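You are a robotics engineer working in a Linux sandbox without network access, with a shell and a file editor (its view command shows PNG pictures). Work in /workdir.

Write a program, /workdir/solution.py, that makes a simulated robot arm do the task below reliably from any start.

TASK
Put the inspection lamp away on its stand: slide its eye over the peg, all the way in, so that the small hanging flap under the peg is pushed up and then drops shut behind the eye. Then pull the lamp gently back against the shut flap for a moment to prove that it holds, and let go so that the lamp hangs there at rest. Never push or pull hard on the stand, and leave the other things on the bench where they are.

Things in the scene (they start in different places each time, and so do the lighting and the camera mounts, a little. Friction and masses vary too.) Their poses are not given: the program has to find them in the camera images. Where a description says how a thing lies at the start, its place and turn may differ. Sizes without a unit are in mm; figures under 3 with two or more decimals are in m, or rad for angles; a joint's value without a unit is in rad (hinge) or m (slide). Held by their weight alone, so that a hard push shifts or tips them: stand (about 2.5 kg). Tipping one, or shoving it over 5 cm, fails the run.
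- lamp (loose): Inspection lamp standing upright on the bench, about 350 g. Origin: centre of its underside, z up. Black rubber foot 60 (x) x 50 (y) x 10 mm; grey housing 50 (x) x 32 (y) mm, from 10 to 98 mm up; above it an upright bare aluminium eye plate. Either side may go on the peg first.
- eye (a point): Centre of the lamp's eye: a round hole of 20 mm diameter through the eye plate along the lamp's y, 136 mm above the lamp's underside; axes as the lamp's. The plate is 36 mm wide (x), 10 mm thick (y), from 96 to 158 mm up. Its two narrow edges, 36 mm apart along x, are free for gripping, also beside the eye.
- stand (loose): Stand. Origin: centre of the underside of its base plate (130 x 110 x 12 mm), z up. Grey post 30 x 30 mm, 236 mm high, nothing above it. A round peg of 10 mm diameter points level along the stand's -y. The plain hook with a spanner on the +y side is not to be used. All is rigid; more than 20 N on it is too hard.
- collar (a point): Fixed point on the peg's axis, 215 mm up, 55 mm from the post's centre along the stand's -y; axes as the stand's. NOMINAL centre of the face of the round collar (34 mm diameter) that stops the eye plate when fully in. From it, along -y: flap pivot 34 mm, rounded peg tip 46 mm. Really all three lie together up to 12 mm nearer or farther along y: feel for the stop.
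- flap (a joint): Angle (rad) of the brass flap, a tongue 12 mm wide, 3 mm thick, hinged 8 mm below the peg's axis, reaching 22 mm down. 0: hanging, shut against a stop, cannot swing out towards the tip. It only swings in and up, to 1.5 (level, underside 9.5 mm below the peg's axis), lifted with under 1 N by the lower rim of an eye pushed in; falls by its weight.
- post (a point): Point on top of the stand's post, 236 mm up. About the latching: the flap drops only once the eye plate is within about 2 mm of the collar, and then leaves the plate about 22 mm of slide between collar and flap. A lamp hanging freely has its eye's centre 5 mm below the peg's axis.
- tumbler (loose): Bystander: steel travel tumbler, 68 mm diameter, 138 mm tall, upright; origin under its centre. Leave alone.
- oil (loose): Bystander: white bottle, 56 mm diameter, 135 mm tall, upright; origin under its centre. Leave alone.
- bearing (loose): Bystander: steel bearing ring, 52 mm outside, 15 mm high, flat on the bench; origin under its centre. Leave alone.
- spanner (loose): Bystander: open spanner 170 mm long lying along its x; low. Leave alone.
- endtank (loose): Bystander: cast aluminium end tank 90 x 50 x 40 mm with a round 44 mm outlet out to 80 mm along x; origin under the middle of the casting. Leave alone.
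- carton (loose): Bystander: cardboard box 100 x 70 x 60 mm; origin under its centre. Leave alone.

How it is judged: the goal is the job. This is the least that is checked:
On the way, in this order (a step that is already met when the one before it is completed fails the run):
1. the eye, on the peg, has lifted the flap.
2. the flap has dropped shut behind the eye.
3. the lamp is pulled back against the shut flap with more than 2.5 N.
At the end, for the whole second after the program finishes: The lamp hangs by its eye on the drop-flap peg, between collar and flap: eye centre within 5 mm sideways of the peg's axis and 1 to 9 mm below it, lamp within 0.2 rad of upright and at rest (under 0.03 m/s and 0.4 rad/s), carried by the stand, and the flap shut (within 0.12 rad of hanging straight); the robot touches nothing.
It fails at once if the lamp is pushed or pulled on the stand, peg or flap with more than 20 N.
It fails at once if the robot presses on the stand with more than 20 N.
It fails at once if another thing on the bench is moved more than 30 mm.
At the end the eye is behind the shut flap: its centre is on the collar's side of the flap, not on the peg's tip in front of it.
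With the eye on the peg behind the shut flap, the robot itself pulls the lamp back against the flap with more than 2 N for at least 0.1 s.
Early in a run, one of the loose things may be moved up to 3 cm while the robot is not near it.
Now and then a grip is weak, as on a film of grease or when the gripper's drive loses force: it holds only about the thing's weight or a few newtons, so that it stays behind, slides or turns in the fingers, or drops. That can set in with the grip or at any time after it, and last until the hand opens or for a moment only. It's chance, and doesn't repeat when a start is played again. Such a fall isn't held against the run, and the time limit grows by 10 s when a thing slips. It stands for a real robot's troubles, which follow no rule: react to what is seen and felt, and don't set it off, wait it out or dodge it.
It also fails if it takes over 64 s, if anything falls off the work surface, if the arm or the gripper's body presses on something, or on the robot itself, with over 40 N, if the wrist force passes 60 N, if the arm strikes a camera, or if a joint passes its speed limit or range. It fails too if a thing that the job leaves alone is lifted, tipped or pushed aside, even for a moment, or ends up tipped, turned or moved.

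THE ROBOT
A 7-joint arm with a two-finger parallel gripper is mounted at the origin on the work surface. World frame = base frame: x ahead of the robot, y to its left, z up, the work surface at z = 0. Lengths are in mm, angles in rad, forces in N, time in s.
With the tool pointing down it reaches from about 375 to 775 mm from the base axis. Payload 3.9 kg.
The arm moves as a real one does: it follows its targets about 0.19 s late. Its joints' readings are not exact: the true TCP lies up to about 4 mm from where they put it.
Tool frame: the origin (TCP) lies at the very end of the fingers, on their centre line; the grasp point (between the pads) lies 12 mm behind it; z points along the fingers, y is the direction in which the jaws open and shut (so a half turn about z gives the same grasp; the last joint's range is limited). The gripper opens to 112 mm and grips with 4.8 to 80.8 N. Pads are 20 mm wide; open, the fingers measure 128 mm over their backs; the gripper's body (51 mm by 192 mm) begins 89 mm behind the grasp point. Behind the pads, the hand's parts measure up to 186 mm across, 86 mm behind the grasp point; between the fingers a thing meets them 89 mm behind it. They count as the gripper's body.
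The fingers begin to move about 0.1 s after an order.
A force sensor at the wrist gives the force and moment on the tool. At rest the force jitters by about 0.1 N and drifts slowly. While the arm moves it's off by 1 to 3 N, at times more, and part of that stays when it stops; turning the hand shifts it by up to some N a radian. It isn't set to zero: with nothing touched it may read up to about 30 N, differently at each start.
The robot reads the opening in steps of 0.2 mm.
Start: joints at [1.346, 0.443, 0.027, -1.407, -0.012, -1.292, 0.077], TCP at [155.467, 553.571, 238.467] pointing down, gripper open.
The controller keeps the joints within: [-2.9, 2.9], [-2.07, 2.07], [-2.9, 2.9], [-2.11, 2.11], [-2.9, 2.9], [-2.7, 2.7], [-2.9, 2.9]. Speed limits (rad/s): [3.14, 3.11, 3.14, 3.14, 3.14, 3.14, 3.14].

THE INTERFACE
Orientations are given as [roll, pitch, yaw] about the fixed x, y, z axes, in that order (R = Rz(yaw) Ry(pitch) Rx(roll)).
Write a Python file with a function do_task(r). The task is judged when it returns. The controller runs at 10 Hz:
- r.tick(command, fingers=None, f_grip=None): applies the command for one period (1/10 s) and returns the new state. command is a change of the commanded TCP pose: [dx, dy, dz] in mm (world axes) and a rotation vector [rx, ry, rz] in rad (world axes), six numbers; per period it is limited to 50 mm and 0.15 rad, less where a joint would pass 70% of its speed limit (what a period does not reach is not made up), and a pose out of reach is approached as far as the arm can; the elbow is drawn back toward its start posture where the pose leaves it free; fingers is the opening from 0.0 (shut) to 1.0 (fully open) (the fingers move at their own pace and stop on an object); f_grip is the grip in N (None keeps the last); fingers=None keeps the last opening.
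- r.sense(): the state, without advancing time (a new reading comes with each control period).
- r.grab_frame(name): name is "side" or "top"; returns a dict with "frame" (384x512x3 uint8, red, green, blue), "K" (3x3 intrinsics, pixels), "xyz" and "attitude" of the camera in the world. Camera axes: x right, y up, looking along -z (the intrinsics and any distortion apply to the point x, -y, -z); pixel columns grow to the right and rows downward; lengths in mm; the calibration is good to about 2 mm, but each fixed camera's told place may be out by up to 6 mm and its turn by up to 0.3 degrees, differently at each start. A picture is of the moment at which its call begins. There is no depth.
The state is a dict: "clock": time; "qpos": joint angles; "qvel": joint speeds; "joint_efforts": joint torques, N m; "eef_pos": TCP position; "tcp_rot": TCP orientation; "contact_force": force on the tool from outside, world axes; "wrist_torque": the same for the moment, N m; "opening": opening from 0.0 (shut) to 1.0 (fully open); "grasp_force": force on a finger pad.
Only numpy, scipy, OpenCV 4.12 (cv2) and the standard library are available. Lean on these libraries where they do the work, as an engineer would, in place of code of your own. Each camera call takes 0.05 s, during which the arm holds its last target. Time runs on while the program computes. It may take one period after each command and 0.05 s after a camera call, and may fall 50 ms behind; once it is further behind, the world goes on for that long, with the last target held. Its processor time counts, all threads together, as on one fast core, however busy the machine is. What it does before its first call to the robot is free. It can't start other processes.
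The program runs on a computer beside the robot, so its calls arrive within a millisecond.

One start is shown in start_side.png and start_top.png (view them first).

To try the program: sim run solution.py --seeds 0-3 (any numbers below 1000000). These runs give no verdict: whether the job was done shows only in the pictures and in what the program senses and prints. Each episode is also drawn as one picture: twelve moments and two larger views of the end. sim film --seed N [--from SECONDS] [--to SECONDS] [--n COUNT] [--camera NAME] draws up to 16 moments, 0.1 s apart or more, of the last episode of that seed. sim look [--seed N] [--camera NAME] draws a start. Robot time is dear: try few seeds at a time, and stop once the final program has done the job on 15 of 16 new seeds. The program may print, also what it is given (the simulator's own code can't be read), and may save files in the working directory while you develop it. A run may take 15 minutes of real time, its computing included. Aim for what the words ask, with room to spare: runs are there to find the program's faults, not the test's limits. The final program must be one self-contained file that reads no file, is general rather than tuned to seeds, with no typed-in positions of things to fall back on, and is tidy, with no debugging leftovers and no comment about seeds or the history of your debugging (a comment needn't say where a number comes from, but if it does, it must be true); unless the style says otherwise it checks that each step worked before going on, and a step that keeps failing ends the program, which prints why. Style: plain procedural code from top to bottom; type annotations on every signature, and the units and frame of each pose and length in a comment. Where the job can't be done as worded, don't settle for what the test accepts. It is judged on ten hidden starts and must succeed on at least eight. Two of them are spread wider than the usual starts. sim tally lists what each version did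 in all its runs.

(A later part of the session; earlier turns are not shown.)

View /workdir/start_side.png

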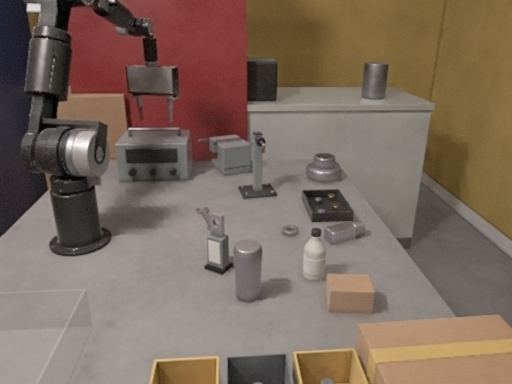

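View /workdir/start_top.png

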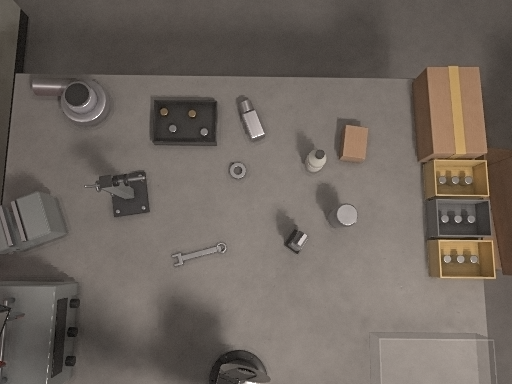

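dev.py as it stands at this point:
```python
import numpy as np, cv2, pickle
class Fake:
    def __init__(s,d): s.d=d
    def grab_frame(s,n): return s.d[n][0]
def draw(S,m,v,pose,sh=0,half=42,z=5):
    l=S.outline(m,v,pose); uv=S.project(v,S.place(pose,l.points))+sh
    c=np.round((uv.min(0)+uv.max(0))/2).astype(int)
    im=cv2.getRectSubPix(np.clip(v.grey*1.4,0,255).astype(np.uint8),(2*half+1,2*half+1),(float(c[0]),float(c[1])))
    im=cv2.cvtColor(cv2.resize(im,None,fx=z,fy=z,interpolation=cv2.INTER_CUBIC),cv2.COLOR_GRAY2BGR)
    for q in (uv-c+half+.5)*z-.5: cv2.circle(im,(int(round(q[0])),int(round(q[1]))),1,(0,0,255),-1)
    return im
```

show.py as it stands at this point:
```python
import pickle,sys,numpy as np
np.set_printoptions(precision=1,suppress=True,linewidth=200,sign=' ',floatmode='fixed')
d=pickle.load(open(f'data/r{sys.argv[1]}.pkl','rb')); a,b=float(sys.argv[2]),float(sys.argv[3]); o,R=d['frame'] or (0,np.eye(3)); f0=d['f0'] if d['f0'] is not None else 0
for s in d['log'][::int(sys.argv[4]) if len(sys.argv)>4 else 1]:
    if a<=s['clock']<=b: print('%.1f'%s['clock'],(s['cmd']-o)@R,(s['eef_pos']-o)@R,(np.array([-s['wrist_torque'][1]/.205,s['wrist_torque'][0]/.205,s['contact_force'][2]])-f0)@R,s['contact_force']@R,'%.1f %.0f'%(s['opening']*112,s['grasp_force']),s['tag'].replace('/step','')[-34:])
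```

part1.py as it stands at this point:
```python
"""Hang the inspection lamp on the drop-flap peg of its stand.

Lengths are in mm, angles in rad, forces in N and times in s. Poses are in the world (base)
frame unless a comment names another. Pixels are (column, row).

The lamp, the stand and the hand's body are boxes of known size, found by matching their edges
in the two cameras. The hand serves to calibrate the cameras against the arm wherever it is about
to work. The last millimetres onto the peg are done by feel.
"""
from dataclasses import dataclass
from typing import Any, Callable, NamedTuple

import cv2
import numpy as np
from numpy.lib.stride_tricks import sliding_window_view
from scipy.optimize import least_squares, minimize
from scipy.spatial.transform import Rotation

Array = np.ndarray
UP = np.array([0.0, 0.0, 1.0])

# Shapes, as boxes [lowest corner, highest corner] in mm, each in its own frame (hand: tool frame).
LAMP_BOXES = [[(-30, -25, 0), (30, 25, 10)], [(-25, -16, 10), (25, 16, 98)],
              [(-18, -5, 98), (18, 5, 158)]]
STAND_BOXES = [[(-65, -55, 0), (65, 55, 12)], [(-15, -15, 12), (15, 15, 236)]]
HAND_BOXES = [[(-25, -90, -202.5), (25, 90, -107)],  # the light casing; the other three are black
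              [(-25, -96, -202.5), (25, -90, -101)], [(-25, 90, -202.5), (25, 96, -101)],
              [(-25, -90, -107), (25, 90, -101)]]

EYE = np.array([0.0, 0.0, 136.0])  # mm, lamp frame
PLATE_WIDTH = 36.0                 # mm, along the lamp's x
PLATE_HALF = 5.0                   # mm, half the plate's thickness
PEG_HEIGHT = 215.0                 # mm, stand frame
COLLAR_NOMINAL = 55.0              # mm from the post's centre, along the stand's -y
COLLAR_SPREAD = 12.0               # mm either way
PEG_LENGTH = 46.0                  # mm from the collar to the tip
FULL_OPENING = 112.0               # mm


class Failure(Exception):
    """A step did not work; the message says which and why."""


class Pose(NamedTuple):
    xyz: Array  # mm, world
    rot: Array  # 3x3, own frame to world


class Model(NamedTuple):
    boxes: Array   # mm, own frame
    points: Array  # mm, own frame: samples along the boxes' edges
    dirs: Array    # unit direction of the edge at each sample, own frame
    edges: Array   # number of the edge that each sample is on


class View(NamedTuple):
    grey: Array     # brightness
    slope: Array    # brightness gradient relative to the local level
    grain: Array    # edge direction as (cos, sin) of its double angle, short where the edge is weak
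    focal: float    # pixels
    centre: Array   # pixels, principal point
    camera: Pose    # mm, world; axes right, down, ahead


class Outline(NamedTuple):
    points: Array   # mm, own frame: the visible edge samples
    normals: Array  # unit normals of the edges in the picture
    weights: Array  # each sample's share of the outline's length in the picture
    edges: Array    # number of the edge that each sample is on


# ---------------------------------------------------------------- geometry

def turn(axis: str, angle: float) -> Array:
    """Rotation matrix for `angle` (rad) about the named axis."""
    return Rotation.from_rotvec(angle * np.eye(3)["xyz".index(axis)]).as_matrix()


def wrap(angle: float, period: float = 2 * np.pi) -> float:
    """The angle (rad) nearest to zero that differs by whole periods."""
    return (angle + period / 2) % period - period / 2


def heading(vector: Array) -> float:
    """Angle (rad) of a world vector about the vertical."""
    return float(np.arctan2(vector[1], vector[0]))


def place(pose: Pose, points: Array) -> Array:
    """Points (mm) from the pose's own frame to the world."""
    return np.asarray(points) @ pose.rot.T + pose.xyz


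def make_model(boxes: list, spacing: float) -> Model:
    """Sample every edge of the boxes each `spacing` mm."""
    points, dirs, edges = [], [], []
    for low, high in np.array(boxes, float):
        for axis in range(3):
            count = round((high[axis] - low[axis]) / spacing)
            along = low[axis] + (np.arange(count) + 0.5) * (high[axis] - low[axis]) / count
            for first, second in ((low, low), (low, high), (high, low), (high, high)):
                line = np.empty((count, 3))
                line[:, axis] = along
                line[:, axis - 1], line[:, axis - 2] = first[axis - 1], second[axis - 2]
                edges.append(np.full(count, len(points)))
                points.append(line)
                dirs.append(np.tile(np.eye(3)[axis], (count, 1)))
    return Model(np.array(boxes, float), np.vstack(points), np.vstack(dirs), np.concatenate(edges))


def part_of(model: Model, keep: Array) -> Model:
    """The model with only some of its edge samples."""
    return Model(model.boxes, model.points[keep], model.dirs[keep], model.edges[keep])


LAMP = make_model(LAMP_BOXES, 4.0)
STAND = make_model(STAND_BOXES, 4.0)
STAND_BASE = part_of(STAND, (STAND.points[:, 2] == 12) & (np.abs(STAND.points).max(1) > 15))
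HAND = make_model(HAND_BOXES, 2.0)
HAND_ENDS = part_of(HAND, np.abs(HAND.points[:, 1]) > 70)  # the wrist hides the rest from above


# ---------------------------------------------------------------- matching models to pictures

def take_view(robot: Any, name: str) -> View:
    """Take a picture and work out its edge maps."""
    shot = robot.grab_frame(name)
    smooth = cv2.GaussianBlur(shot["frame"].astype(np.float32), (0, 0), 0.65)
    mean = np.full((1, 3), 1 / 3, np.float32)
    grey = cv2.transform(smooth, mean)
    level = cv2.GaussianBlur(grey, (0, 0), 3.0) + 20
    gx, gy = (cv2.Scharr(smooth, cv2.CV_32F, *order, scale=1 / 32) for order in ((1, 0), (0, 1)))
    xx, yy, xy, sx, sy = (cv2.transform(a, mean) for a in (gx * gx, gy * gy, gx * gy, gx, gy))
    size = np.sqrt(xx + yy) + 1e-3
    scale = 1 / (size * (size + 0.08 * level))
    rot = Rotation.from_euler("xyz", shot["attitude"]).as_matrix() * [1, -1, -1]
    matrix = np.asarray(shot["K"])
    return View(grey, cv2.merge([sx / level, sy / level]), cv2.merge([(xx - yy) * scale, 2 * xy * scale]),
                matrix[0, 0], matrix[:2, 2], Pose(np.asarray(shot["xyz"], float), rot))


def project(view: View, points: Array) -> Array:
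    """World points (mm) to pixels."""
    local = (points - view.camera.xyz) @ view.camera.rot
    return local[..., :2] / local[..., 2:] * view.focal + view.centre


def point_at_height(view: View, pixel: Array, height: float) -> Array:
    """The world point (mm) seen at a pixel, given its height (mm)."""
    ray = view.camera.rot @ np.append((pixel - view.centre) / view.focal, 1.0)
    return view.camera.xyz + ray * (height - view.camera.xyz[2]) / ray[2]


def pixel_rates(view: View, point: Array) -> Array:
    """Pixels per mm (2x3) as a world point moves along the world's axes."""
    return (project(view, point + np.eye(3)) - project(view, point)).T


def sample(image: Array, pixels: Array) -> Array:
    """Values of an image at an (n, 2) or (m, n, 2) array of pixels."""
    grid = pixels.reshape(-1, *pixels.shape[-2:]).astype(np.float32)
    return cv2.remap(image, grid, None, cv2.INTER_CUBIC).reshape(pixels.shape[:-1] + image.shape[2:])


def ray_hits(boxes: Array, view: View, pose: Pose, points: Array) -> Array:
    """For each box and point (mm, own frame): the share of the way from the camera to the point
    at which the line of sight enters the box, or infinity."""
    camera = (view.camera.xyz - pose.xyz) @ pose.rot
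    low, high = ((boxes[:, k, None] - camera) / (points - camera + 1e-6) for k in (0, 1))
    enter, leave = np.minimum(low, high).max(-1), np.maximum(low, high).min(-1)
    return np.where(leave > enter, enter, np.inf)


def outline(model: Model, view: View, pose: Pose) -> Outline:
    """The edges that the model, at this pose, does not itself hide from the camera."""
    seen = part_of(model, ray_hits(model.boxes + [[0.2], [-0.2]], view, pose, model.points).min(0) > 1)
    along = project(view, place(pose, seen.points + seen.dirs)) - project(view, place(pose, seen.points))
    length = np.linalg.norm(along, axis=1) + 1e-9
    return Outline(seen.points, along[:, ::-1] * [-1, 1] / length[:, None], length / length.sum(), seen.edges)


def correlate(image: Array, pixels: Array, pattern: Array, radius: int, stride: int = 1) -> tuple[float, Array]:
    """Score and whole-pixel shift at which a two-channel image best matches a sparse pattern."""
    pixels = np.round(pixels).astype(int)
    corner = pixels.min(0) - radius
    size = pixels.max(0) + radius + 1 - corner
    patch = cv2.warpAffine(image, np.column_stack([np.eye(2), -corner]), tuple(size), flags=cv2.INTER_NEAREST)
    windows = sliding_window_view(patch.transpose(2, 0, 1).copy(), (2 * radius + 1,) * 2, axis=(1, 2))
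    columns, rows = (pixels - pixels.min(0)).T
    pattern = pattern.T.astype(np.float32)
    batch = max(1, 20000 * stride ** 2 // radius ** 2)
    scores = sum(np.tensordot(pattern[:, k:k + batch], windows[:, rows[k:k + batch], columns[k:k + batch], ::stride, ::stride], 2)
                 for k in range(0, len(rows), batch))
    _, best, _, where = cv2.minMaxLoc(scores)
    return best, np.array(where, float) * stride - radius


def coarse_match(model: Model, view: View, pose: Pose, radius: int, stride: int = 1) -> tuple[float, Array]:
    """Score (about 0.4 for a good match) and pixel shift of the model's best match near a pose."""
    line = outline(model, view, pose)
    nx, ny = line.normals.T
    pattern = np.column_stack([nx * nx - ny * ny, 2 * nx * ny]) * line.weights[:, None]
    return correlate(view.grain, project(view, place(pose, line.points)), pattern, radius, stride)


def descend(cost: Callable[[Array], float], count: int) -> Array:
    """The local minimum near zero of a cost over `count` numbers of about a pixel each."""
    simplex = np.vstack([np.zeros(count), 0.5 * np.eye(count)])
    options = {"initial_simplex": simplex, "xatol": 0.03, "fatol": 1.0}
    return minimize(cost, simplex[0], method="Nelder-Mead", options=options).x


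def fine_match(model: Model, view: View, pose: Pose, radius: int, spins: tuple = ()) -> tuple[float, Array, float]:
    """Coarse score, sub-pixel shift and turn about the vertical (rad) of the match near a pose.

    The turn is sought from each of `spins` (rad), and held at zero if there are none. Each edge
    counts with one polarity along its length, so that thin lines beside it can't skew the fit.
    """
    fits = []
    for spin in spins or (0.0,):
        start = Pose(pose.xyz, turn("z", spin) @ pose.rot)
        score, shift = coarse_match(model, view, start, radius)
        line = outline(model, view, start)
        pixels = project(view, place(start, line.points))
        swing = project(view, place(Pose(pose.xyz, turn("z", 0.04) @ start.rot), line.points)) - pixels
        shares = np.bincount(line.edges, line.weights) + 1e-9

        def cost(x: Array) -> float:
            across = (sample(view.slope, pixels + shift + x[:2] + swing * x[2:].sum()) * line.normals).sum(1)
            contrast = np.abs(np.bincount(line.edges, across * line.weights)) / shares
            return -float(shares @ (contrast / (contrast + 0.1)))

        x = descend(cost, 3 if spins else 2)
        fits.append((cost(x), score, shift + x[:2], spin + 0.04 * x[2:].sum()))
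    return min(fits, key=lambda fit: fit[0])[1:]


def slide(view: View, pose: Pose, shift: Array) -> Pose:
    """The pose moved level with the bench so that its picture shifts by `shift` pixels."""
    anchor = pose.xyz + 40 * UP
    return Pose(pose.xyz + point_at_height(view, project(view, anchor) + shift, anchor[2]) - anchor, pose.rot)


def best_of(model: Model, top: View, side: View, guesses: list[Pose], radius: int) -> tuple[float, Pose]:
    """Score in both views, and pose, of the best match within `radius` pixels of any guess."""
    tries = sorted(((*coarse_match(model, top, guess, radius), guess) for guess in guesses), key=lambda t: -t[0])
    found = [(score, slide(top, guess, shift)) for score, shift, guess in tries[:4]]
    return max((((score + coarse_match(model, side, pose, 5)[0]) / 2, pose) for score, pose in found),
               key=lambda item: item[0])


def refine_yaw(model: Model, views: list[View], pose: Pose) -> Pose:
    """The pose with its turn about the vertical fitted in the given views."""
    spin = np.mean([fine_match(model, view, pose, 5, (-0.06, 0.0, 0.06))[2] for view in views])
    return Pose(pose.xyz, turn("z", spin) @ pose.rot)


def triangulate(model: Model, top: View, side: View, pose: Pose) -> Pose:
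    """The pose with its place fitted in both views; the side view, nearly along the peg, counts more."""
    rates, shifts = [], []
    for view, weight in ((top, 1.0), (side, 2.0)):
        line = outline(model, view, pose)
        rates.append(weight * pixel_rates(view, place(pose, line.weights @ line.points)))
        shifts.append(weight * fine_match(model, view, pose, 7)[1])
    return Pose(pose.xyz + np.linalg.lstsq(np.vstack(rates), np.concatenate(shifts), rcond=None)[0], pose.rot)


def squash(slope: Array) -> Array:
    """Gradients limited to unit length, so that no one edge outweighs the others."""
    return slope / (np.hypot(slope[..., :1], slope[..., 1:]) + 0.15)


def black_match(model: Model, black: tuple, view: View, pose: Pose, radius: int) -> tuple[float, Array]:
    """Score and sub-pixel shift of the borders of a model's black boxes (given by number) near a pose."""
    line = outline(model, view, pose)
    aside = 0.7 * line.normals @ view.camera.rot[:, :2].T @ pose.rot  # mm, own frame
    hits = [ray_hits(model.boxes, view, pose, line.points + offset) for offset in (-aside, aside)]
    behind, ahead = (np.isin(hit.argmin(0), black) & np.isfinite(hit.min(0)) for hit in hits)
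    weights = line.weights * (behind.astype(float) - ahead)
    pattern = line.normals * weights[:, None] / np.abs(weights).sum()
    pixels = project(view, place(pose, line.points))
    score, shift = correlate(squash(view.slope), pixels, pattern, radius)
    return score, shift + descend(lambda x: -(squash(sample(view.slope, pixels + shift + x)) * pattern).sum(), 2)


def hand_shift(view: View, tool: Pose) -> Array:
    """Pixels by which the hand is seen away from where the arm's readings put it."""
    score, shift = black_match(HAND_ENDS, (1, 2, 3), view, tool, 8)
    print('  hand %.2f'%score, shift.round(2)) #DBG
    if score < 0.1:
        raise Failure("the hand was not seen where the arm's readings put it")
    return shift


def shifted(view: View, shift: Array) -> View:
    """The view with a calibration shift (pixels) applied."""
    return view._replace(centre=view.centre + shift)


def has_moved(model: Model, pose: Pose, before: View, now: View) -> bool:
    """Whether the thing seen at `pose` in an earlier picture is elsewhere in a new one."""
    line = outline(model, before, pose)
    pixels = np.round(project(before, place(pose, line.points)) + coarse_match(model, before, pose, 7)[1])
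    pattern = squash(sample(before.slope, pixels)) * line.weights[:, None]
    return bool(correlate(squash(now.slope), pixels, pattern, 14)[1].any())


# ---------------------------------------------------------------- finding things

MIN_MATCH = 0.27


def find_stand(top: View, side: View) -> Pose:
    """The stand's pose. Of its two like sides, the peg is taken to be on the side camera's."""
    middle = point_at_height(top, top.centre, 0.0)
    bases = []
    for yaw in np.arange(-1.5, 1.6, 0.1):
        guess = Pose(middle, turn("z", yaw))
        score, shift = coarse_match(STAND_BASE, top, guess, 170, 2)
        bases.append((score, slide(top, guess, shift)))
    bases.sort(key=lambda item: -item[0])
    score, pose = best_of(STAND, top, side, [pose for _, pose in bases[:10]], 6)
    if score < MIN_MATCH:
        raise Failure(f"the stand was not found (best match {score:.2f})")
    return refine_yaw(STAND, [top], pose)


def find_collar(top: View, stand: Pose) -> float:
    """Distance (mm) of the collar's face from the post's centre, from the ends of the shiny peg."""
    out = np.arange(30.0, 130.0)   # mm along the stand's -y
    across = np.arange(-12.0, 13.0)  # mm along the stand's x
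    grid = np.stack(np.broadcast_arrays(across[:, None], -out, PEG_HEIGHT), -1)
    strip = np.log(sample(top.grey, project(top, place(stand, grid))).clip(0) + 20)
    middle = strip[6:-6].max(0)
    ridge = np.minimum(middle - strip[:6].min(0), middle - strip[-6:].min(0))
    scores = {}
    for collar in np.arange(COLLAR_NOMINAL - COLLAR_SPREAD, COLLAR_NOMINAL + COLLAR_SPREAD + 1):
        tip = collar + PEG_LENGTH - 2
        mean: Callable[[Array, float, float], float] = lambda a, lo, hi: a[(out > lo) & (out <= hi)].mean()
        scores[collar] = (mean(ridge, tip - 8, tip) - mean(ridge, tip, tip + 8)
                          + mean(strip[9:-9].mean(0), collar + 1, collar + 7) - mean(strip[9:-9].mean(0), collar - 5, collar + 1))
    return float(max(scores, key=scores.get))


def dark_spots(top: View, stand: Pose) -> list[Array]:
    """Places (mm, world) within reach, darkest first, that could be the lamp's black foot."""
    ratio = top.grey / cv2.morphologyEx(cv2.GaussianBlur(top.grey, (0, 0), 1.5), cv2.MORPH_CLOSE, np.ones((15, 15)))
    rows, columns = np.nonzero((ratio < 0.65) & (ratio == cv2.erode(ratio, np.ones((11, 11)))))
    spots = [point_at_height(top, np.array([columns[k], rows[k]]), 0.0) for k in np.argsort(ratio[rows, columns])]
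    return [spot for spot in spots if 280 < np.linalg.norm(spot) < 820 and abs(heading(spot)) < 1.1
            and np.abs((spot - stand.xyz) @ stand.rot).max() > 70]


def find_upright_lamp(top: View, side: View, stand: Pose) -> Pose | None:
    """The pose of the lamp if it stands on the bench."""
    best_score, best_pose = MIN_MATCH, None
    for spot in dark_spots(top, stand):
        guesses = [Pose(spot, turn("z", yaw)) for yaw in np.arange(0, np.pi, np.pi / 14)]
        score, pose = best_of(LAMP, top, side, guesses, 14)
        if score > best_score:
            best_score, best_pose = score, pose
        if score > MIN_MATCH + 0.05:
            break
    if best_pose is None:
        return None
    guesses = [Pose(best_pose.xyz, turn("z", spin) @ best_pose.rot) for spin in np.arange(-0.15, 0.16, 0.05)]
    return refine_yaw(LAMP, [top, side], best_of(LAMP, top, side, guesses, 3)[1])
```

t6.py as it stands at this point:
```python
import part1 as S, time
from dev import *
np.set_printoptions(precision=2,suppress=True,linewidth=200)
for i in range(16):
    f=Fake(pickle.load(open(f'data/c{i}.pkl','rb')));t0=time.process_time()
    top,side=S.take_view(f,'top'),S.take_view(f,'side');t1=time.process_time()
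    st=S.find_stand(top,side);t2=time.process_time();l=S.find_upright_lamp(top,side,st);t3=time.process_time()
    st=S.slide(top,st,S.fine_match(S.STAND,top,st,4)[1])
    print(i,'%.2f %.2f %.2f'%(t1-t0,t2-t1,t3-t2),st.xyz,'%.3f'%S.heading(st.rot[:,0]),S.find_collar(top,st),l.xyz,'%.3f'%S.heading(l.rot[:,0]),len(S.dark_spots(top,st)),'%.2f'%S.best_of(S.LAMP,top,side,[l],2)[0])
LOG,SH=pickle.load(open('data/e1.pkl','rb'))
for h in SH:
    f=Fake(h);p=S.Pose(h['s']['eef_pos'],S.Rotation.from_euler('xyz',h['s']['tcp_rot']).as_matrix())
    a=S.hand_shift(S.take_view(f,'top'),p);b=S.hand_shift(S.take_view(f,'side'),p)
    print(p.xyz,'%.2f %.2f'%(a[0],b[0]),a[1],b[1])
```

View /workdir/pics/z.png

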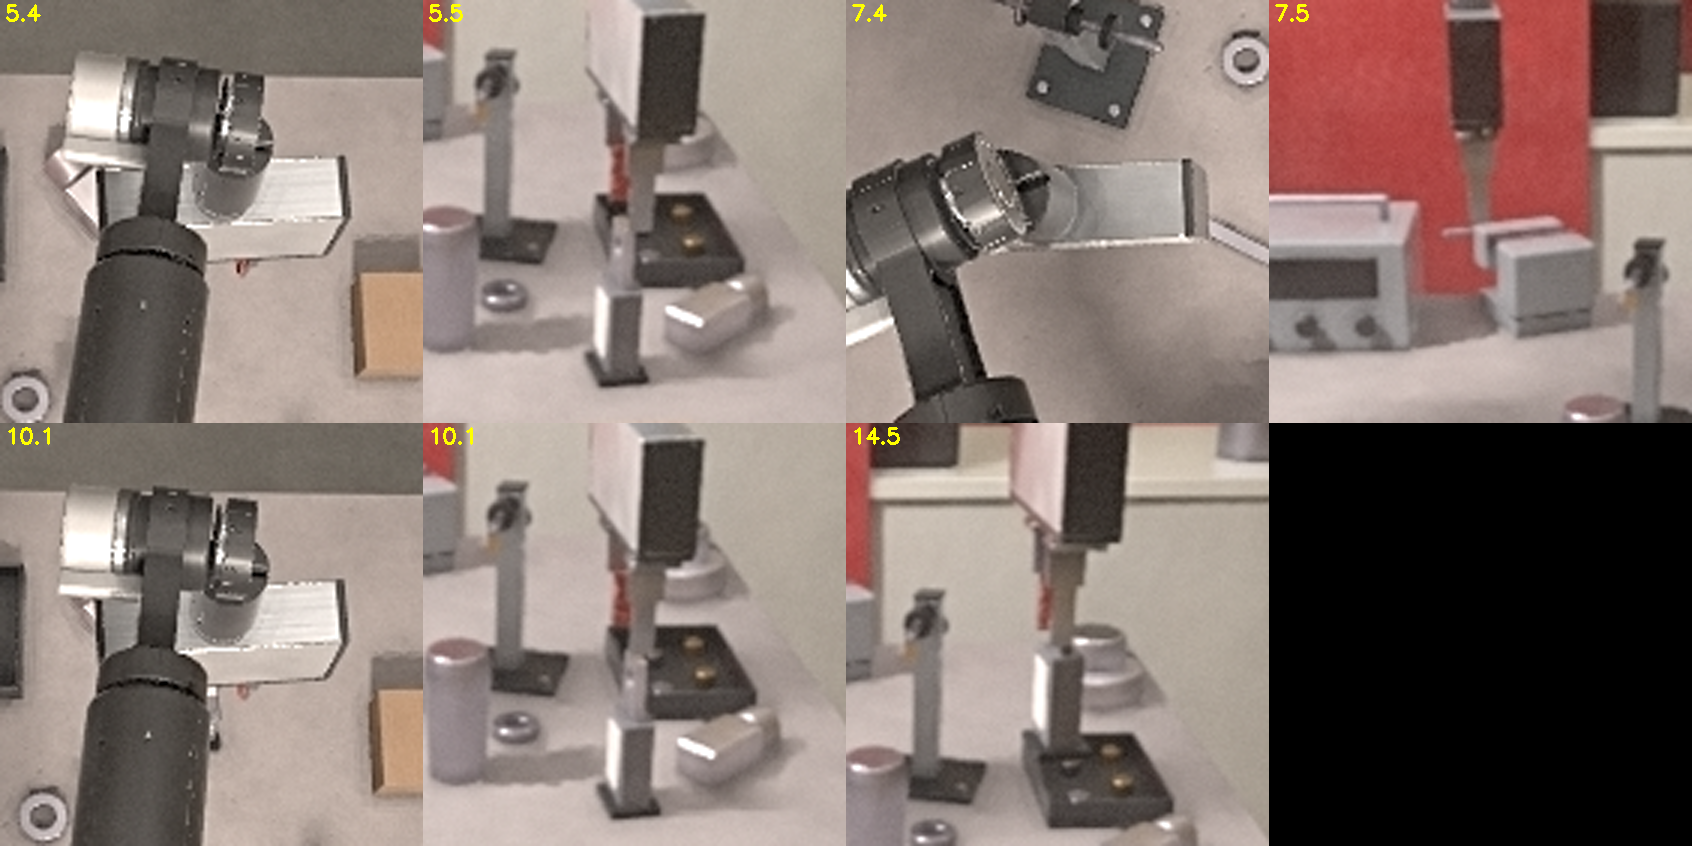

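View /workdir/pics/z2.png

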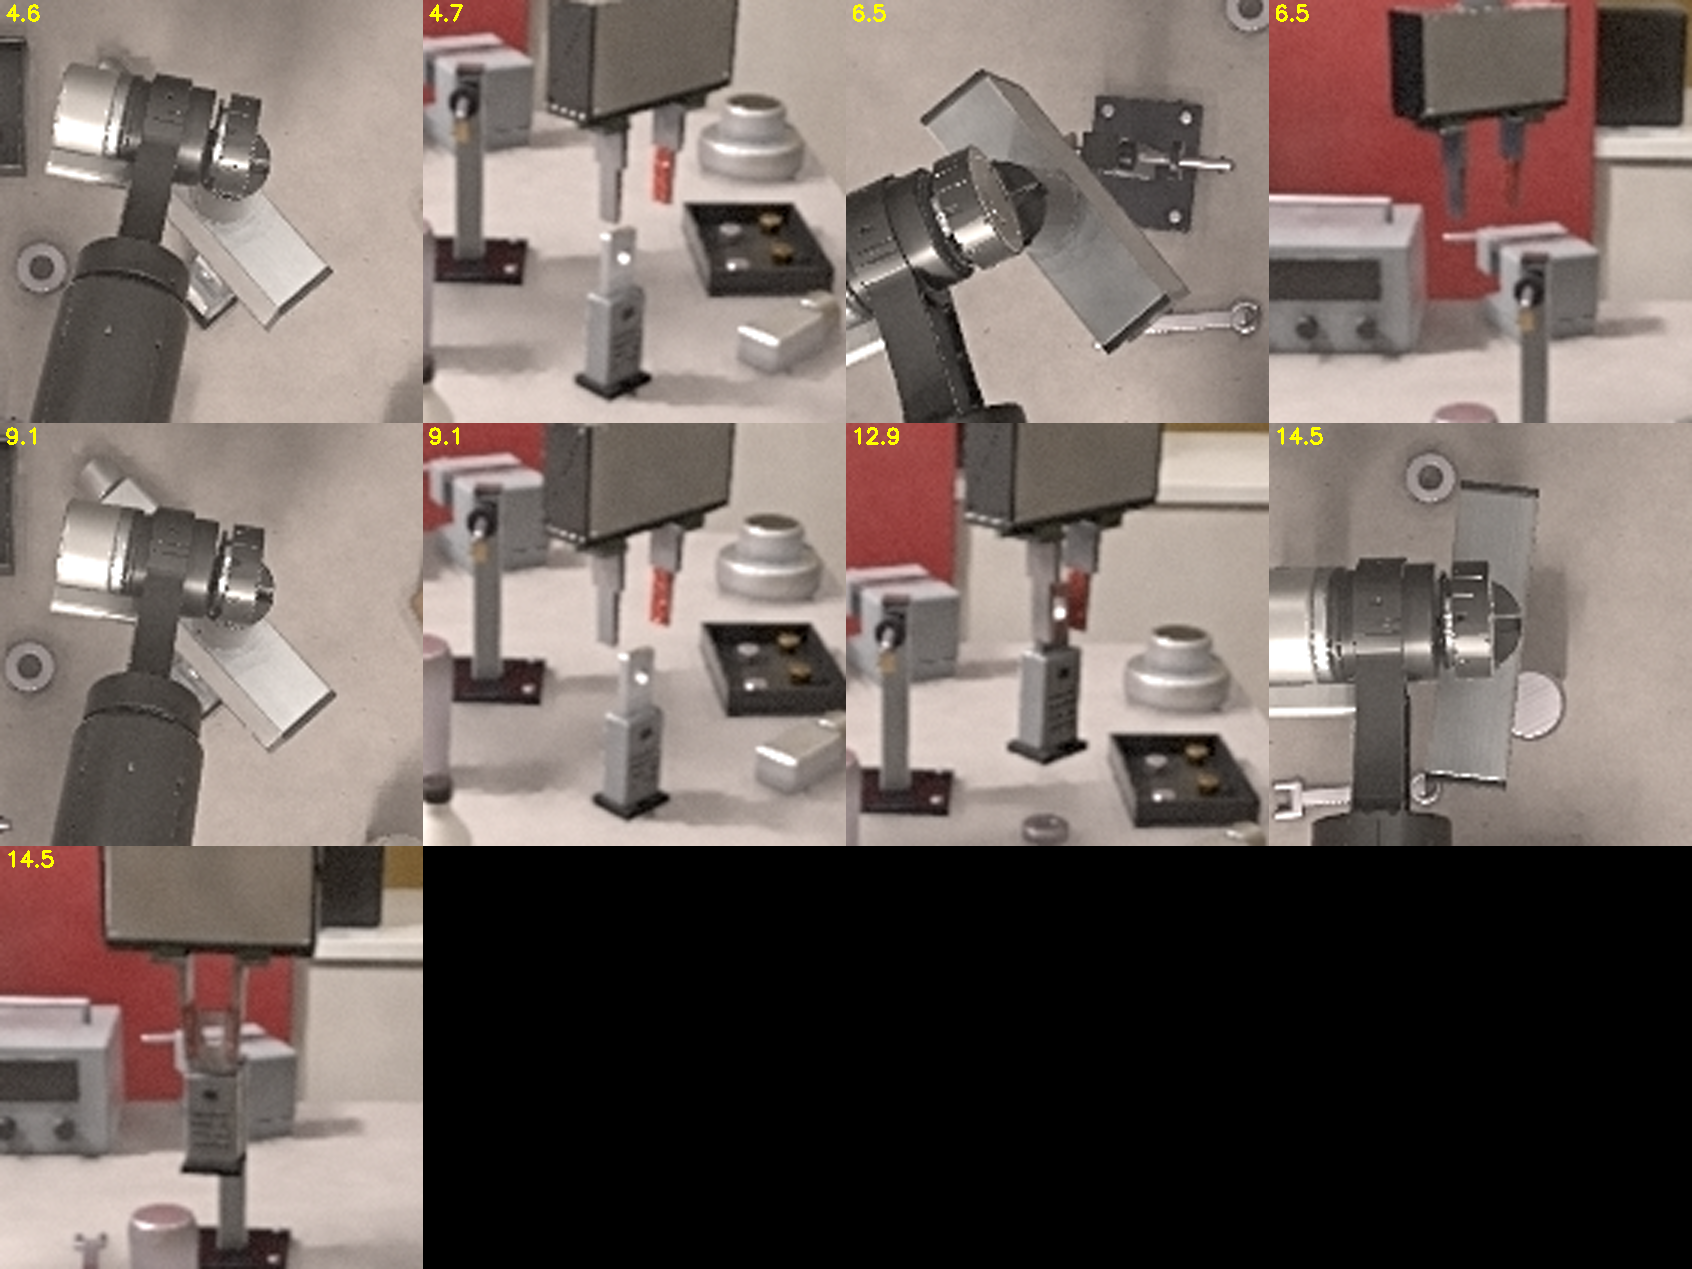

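```bash
cd /workdir; python3 - <<'E'
s=open('part1.py').read()
a=s.index('# Shapes, as boxes'); b=s.index('EYE = ')
s=s[:a]+'''# Shapes, as boxes (lowest corner, highest corner, is black) in mm, each in its own frame.
LAMP_BOXES = [((-30, -25, 0), (30, 25, 10), True), ((-25, -16, 10), (25, 16, 98), False),
              ((-18, -5, 98), (18, 5, 158), False)]
STAND_BOXES = [((-65, -55, 0), (65, 55, 12), False), ((-15, -15, 12), (15, 15, 236), False)]
HAND_BOXES = [((-25, -90, -202.5), (25, 90, -107), False), ((-25, -90, -107), (25, 90, -101), True),
              ((-25, -96, -202.5), (25, -90, -101), True), ((-25, 90, -202.5), (25, 96, -101), True)]  # tool frame

'''+s[b:]
s=s.replace('''    boxes: Array   # mm, own frame
''','''    boxes: Array   # mm, own frame
    black: Array   # which of the boxes are black
''')
s=s.replace('''    slope: Array    # brightness gradient relative to the local level
    grain: Array    # edge direction as (cos, sin) of its double angle, short where the edge is weak
''','''    slope: Array    # brightness gradient relative to the local level
    edges: Array    # that gradient limited to unit length, then the same with its angle doubled
''')
s=s.replace('''    weights: Array  # each sample's share of the outline's length in the picture
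''','''    signs: Array    # +1 or -1 where the picture must get brighter along or against the normal, else 0
    weights: Array  # each sample's share of the outline
''')
s=s.replace('''    for low, high in np.array(boxes, float):
''','''    corners = np.array([box[:2] for box in boxes], float)
    for low, high in corners:
''')
s=s.replace('''    return Model(np.array(boxes, float), np.vstack(points), np.vstack(dirs), np.concatenate(edges))''','''    black = np.array([box[2] for box in boxes])
    return Model(corners, black, np.vstack(points), np.vstack(dirs), np.concatenate(edges))''')
s=s.replace("return Model(model.boxes, model.points[keep], model.dirs[keep], model.edges[keep])","return model._replace(points=model.points[keep], dirs=model.dirs[keep], edges=model.edges[keep])")
s=s.replace("np.abs(HAND.points[:, 1]) > 70","np.abs(HAND.points[:, 1]) > 55")
a=s.index('    size = np.sqrt(xx + yy)'); b=s.index('def project(')
s=s[:a]+'''    size = np.sqrt(xx + yy) + 1e-3  # in colour, since some edges differ only in hue
    signed, doubled = 1 / (cv2.magnitude(sx, sy) + 0.15 * level), 1 / (size * (size + 0.08 * level))
    edges = cv2.merge([sx * signed, sy * signed, (xx - yy) * doubled, 2 * xy * doubled])
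    camera = Pose(np.asarray(shot["xyz"], float), Rotation.from_euler("xyz", shot["attitude"]).as_matrix() * [1, -1, -1])
    matrix = np.asarray(shot["K"])
    return View(grey, cv2.merge([sx / level, sy / level]), edges, matrix[0, 0], matrix[:2, 2], camera)


'''+s[b:]
s=s.replace('''    return Outline(seen.points, along[:, ::-1] * [-1, 1] / length[:, None], length / length.sum(), seen.edges)
''','''    normals = along[:, ::-1] * [-1, 1] / length[:, None]
    signs = np.zeros(len(length))
    for way in (-1, 1):
        aside = 0.7 * way * normals @ view.camera.rot[:, :2].T @ pose.rot  # mm, own frame
        hits = ray_hits(model.boxes, view, pose, seen.points + aside)
        signs -= way * (model.black[hits.argmin(0)] & np.isfinite(hits.min(0)))
    weights = length * (1 + np.abs(signs))
    return Outline(seen.points, normals, signs, weights / weights.sum(), seen.edges)
''')
s=s.replace("at which a two-channel image best","at which a many-channel image best")
s=s.replace("batch = max(1, 20000 *","batch = max(1, 10000 *")
s=s.replace('''    pattern = np.column_stack([nx * nx - ny * ny, 2 * nx * ny]) * line.weights[:, None]
    return correlate(view.grain,''','''    unsigned = np.column_stack([nx * nx - ny * ny, 2 * nx * ny]) * (line.signs == 0)[:, None]
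    pattern = np.hstack([line.normals * line.signs[:, None], unsigned]) * line.weights[:, None]
    return correlate(view.edges,''')
s=s.replace('''        shares = np.bincount(line.edges, line.weights) + 1e-9
''','''        groups = 3 * line.edges + line.signs.astype(int) + 1
        shares = np.bincount(groups, line.weights) + 1e-9
        signs = np.arange(len(shares)) % 3 - 1
''')
s=s.replace('''            contrast = np.abs(np.bincount(line.edges, across * line.weights)) / shares
            return -float(shares @ (contrast / (contrast + 0.1)))
''','''            contrast = np.bincount(groups, across * line.weights) / shares
            return -float(shares @ (np.where(signs, signs * contrast, np.abs(contrast)) / (np.abs(contrast) + 0.1)))
''')
a=s.index('def squash'); b=s.index('def hand_shift')
s=s[:a]+s[b:]
s=s.replace("score, shift = black_match(HAND_ENDS, (1, 2, 3), view, tool, 8)","score, shift, _ = fine_match(HAND_ENDS, view, tool, 7)")
s=s.replace('''    pattern = squash(sample(before.slope, pixels)) * line.weights[:, None]
    return bool(correlate(squash(now.slope), pixels, pattern, 14)[1].any())''','''    return bool(correlate(now.edges, pixels, sample(before.edges, pixels) * line.weights[:, None], 14)[1].any())''')
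s=s.replace("    return Pose(pose.xyz + np.linalg.lstsq","    return Pose(pose.xyz + np.linalg.lstsq")
open('part1.py','w').write(s)
E
cat > t8.py <<'E'
import part1 as S, glob
from dev import *
np.set_printoptions(precision=2,suppress=True,linewidth=200)
for fn in sorted(glob.glob('data/r[0-9]*.pkl')):
    d=pickle.load(open(fn,'rb'));print(fn)
    for n,s,f in d['shots'][2:11]:
        v=S.take_view(Fake({n:[f]}),n);p=S.Pose(s['eef_pos'],S.Rotation.from_euler('xyz',s['tcp_rot']).as_matrix())
        if np.abs(s['qvel']).max()>.15: continue
        a=S.fine_match(S.HAND_ENDS,v,p,7); o=''
        if n=='side' and s['grasp_force']>5:
            sg=1 if '3923' not in fn else -1
            P=S.Pose(S.place(p,[5*sg,0,116]),p.rot@S.turn('x',np.pi)@S.turn('z',-np.pi/2)); b=S.fine_match(S.LAMP,S.shifted(v,a[1]),P,14);o='lamp %.2f %s'%(b[0],b[1])
        print(' ',n,'%.1f'%s['clock'],p.xyz,'%.2f'%a[0],a[1],o)
E
export OMP_NUM_THREADS=1 OPENBLAS_NUM_THREADS=1; sed -i "s/S.hand_shift(S.take_view(f,'top'),p)/S.fine_match(S.HAND_ENDS,S.take_view(f,'top'),p,7)/; s/S.hand_shift(S.take_view(f,'side'),p)/S.fine_match(S.HAND_ENDS,S.take_view(f,'side'),p,7)/" t6.py; python3 t6.py; python3 t8.py; python3 show.py 3923_-363 9 13 | awk 'NR%2==0'
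```

```text
0 0.04 0.66 0.26 [529.79 198.96   0.  ] -0.341 60.0 [ 534.15 -114.44    0.  ] 0.555 38 0.34
1 0.03 0.69 0.13 [588.78 360.42   0.  ] 0.276 48.0 [559.86 -29.04   0.  ] 1.731 38 0.43
2 0.03 0.64 0.09 [581.54 210.17   0.  ] -0.295 53.0 [ 681.6  -117.25    0.  ] 1.636 38 0.45
3 0.03 0.65 0.17 [585.17 200.09   0.  ] 0.052 43.0 [ 525.37 -257.83    0.  ] 1.496 50 0.41
4 0.09 0.65 0.24 [557.76 301.98   0.  ] -0.289 53.0 [ 403.54 -343.49    0.  ] 0.970 44 0.42
5 0.03 0.67 0.14 [479.95 356.52   0.  ] -0.157 44.0 [ 582.83 -298.58    0.  ] 2.076 36 0.44
6 0.02 0.63 0.10 [560.9  366.45   0.  ] -0.189 47.0 [ 465.6  -213.25    0.  ] 1.338 50 0.43
7 0.02 0.66 0.10 [444.53 165.22   0.  ] -0.090 63.0 [602.49 -97.95   0.  ] 0.725 32 0.41
8 0.02 0.65 0.11 [504.69 286.45   0.  ] 0.199 62.0 [664.47 -76.38   0.  ] 0.567 37 0.40
9 0.02 0.63 0.16 [548.71 119.64   0.  ] 0.196 57.0 [471.48  -3.97   0.  ] 1.338 31 0.37
10 0.02 0.61 0.10 [586.9  201.95   0.  ] -0.260 52.0 [ 553.13 -306.57    0.  ] 0.870 34 0.39
11 0.02 0.61 0.14 [498.23 341.2    0.  ] -0.345 46.0 [ 397.35 -180.19    0.  ] 2.353 44 0.34
12 0.02 0.61 0.09 [626.49 340.94   0.  ] -0.231 50.0 [ 440.34 -384.98    0.  ] 1.954 39 0.39
13 0.02 0.66 0.13 [596.49 285.57   0.  ] -0.168 48.0 [557.37 -81.25   0.  ] 1.886 37 0.35
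14 0.03 0.59 0.10 [470.53 172.21   0.  ] 0.266 58.0 [ 392.76 -345.97    0.  ] 0.860 58 0.44
15 0.02 0.64 0.29 [600.81 239.01   0.  ] -0.323 55.0 [ 467.62 -170.39    0.  ] 0.671 42 0.38
[450.4   -0.95 300.46] 0.25 0.55 [ 2.33 -0.04] [ 0.47 -0.23]
[ 449.68 -100.09  198.82] 0.36 0.48 [ 1.98 -0.26] [ 0.23 -0.29]
[ 525.41 -257.32  202.89] 0.28 0.58 [ 3.23 -0.52] [-0.48  0.24]
[ 525.55 -257.34  123.37] 0.29 0.51 [ 3.01 -0.55] [-0.15 -0.57]
[ 525.68 -257.35  123.89] 0.30 0.53 [ 3.02 -0.48] [-0.19 -0.5 ]
[ 525.42 -257.2   299.51] 0.22 0.59 [ 3.61 -0.92] [-0.17 -0.83]
[592.91  50.52 299.56] 0.38 0.45 [ 1.33 -1.5 ] [0.5  0.06]
[592.92  49.81 199.96] 0.36 0.41 [ 2.5  -1.07] [0.71 0.15]
[593.67  49.8  229.82] 0.37 0.41 [ 2.93 -1.04] [ 0.74 -0.17]
[591.84  91.78 230.14] 0.32 0.43 [ 1.76 -1.09] [0.39 0.02]
data/r3562_-352.pkl
  top 5.4 [ 678.49 -116.96  177.89] 0.38 [1.75 2.32] 
  side 5.5 [ 678.55 -116.93  178.17] 0.37 [-0.83 -1.05] 
  top 7.4 [396.81 151.07 287.52] 0.29 [ 1.39 -0.18] 
  side 7.5 [394.59 152.48 287.08] 0.47 [-0.38 -1.95] 
  top 10.1 [ 671.71 -101.37  178.94] 0.37 [1.94 2.09] 
  side 10.1 [ 671.74 -101.15  178.74] 0.38 [-0.81 -1.13] 
  side 14.5 [671.79 -97.1  284.14] 0.37 [-0.64 -1.19] lamp 0.30 [0.54 0.4 ]
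data/r3651_-103.pkl
  top 5.4 [ 582.63 -298.05  176.32] 0.20 [ 0.62 -0.37] 
  side 5.5 [ 582.59 -297.98  175.94] 0.40 [-1.08 -3.73] 
  top 7.3 [423.46  26.86 287.14] 0.18 [ 2.64 -1.2 ] 
  side 7.4 [421.75  28.93 286.77] 0.34 [-1.06 -2.66] 
  top 9.9 [ 601.58 -315.62  179.38] 0.24 [1.77 1.19] 
  side 10.0 [ 601.71 -315.32  179.08] 0.41 [-0.9  -3.66] 
  side 14.0 [ 600.7  -313.53  284.59] 0.43 [-1.49 -3.73] lamp 0.33 [1.25 0.12]
  top 17.1 [455.43 182.72 285.63] 0.33 [-0.49 -1.26] 
  side 17.2 [455.14 182.56 285.63] 0.38 [-1.72 -2.09] lamp 0.25 [ 3.79 -2.35]
data/r3923_-363.pkl
  top 4.6 [602.37 -97.65 176.76] 0.19 [ 4.06 -1.98] 
  side 4.7 [602.49 -97.65 177.34] 0.36 [-0.43 -1.99] 
  top 6.5 [394.48 155.23 287.32] 0.32 [ 1.22 -0.3 ] 
  side 6.5 [392.37 156.56 286.96] 0.42 [ 1.31 -1.52] 
  top 9.1 [ 583.18 -107.38  178.49] 0.31 [0.83 1.12] 
  side 9.1 [ 583.08 -107.48  178.24] 0.31 [-0.53 -2.28] 
  side 12.9 [ 592.83 -109.9   284.15] 0.32 [-0.31 -2.36] lamp 0.36 [0.   0.73]
  top 14.5 [430.06  -9.75 285.54] 0.38 [0.04 1.05] 
  side 14.5 [429.93  -9.77 285.47] 0.42 [-0.12 -1.84] lamp 0.31 [-0.1   0.61]
9.3 [ 154.0 -140.8  -19.3] [ 151.5 -140.0  -17.3] [ 0.1  0.0  3.5] [-3.6  5.8  1.0] 62.0 0 pick_up/move
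9.5 [ 161.4 -141.7  -25.2] [ 153.1 -140.5  -20.7] [-0.1  0.1  3.2] [-4.5  6.2  0.8] 62.0 0 pick_up/move
9.7 [ 161.4 -141.7  -39.6] [ 159.7 -141.2  -26.6] [-0.1  0.0  3.4] [-4.4  6.1  1.0] 62.0 0 pick_up/move
9.9 [ 161.4 -141.7  -66.4] [ 164.0 -141.5  -40.8] [ 0.0  0.1  3.6] [-4.0  7.1  1.1] 62.0 0 pick_up/move
10.1 [ 161.4 -141.7  -80.8] [ 162.0 -141.3  -66.1] [ 0.0  0.1  3.9] [-4.1  6.6  1.4] 62.0 0 pick_up/move
10.3 [ 161.4 -141.7  -80.8] [ 161.4 -141.3  -78.4] [ 0.1  0.1  3.2] [-3.6  6.0  0.8] 62.0 0 pick_up/settle
10.5 [ 161.4 -141.7  -80.8] [ 161.6 -141.4  -79.9] [ 0.1  0.1  3.5] [-3.9  6.0  1.1] 62.0 0 pick_up/settle
10.7 [ 161.4 -141.7  -80.8] [ 161.5 -141.3  -80.6] [-0.0  0.0  3.6] [-4.0  5.8  1.2] 54.2 0 pick_up/close_on_plate/hold
10.9 [ 161.4 -141.7  -80.8] [ 161.4 -141.3  -81.0] [-0.3  0.4  6.2] [-4.0  6.3  3.7] 35.3 60 pick_up/close_on_plate/hold
11.1 [ 161.4 -141.7  -80.8] [ 161.7 -141.4  -81.0] [-3.8  1.5 16.2] [-7.2  7.2 13.8] 35.3 60 pick_up/close_on_plate/hold
11.3 [ 161.4 -141.7  -72.0] [ 161.9 -141.6  -81.0] [-4.1  0.9 12.6] [-7.1  6.5 10.1] 35.3 60 lift/move
11.5 [ 161.4 -141.7  -58.4] [ 158.0 -141.0  -75.9] [-0.4  0.1 -0.0] [-4.9  6.1 -2.5] 35.3 60 lift/move
11.7 [ 161.4 -141.7  -55.8] [ 161.0 -141.4  -60.2] [ 0.3 -0.1  0.8] [-3.2  5.5 -1.7] 35.3 60 lift/hold
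11.9 [ 161.4 -141.7  -55.8] [ 161.3 -141.3  -56.0] [ 0.2  0.0  0.2] [-3.8  6.0 -2.2] 35.3 60 lift/hold
12.1 [ 161.4 -141.7  -27.0] [ 160.8 -141.2  -52.0] [ 0.2 -0.0 -1.2] [-4.3  5.6 -3.7] 35.3 60 lift/move
12.3 [ 161.4 -141.7   32.3] [ 161.2 -141.2  -19.5] [ 0.2 -0.1 -0.8] [-3.5  4.9 -3.2] 35.3 60 lift/move
12.5 [ 161.4 -141.7   81.5] [ 162.4 -141.3   35.7] [ 0.2 -0.0  0.3] [-3.6  6.5 -2.1] 35.3 60 lift/move
12.7 [ 161.4 -141.7   89.5] [ 162.6 -141.4   78.5] [ 0.3  0.0  2.0] [-4.4  5.8 -0.5] 35.3 60 lift/hold
12.9 [ 161.4 -141.7   89.5] [ 161.6 -141.3   88.5] [ 0.1  0.0 -0.1] [-4.2  6.3 -2.6] 35.3 60 lift/hold
```

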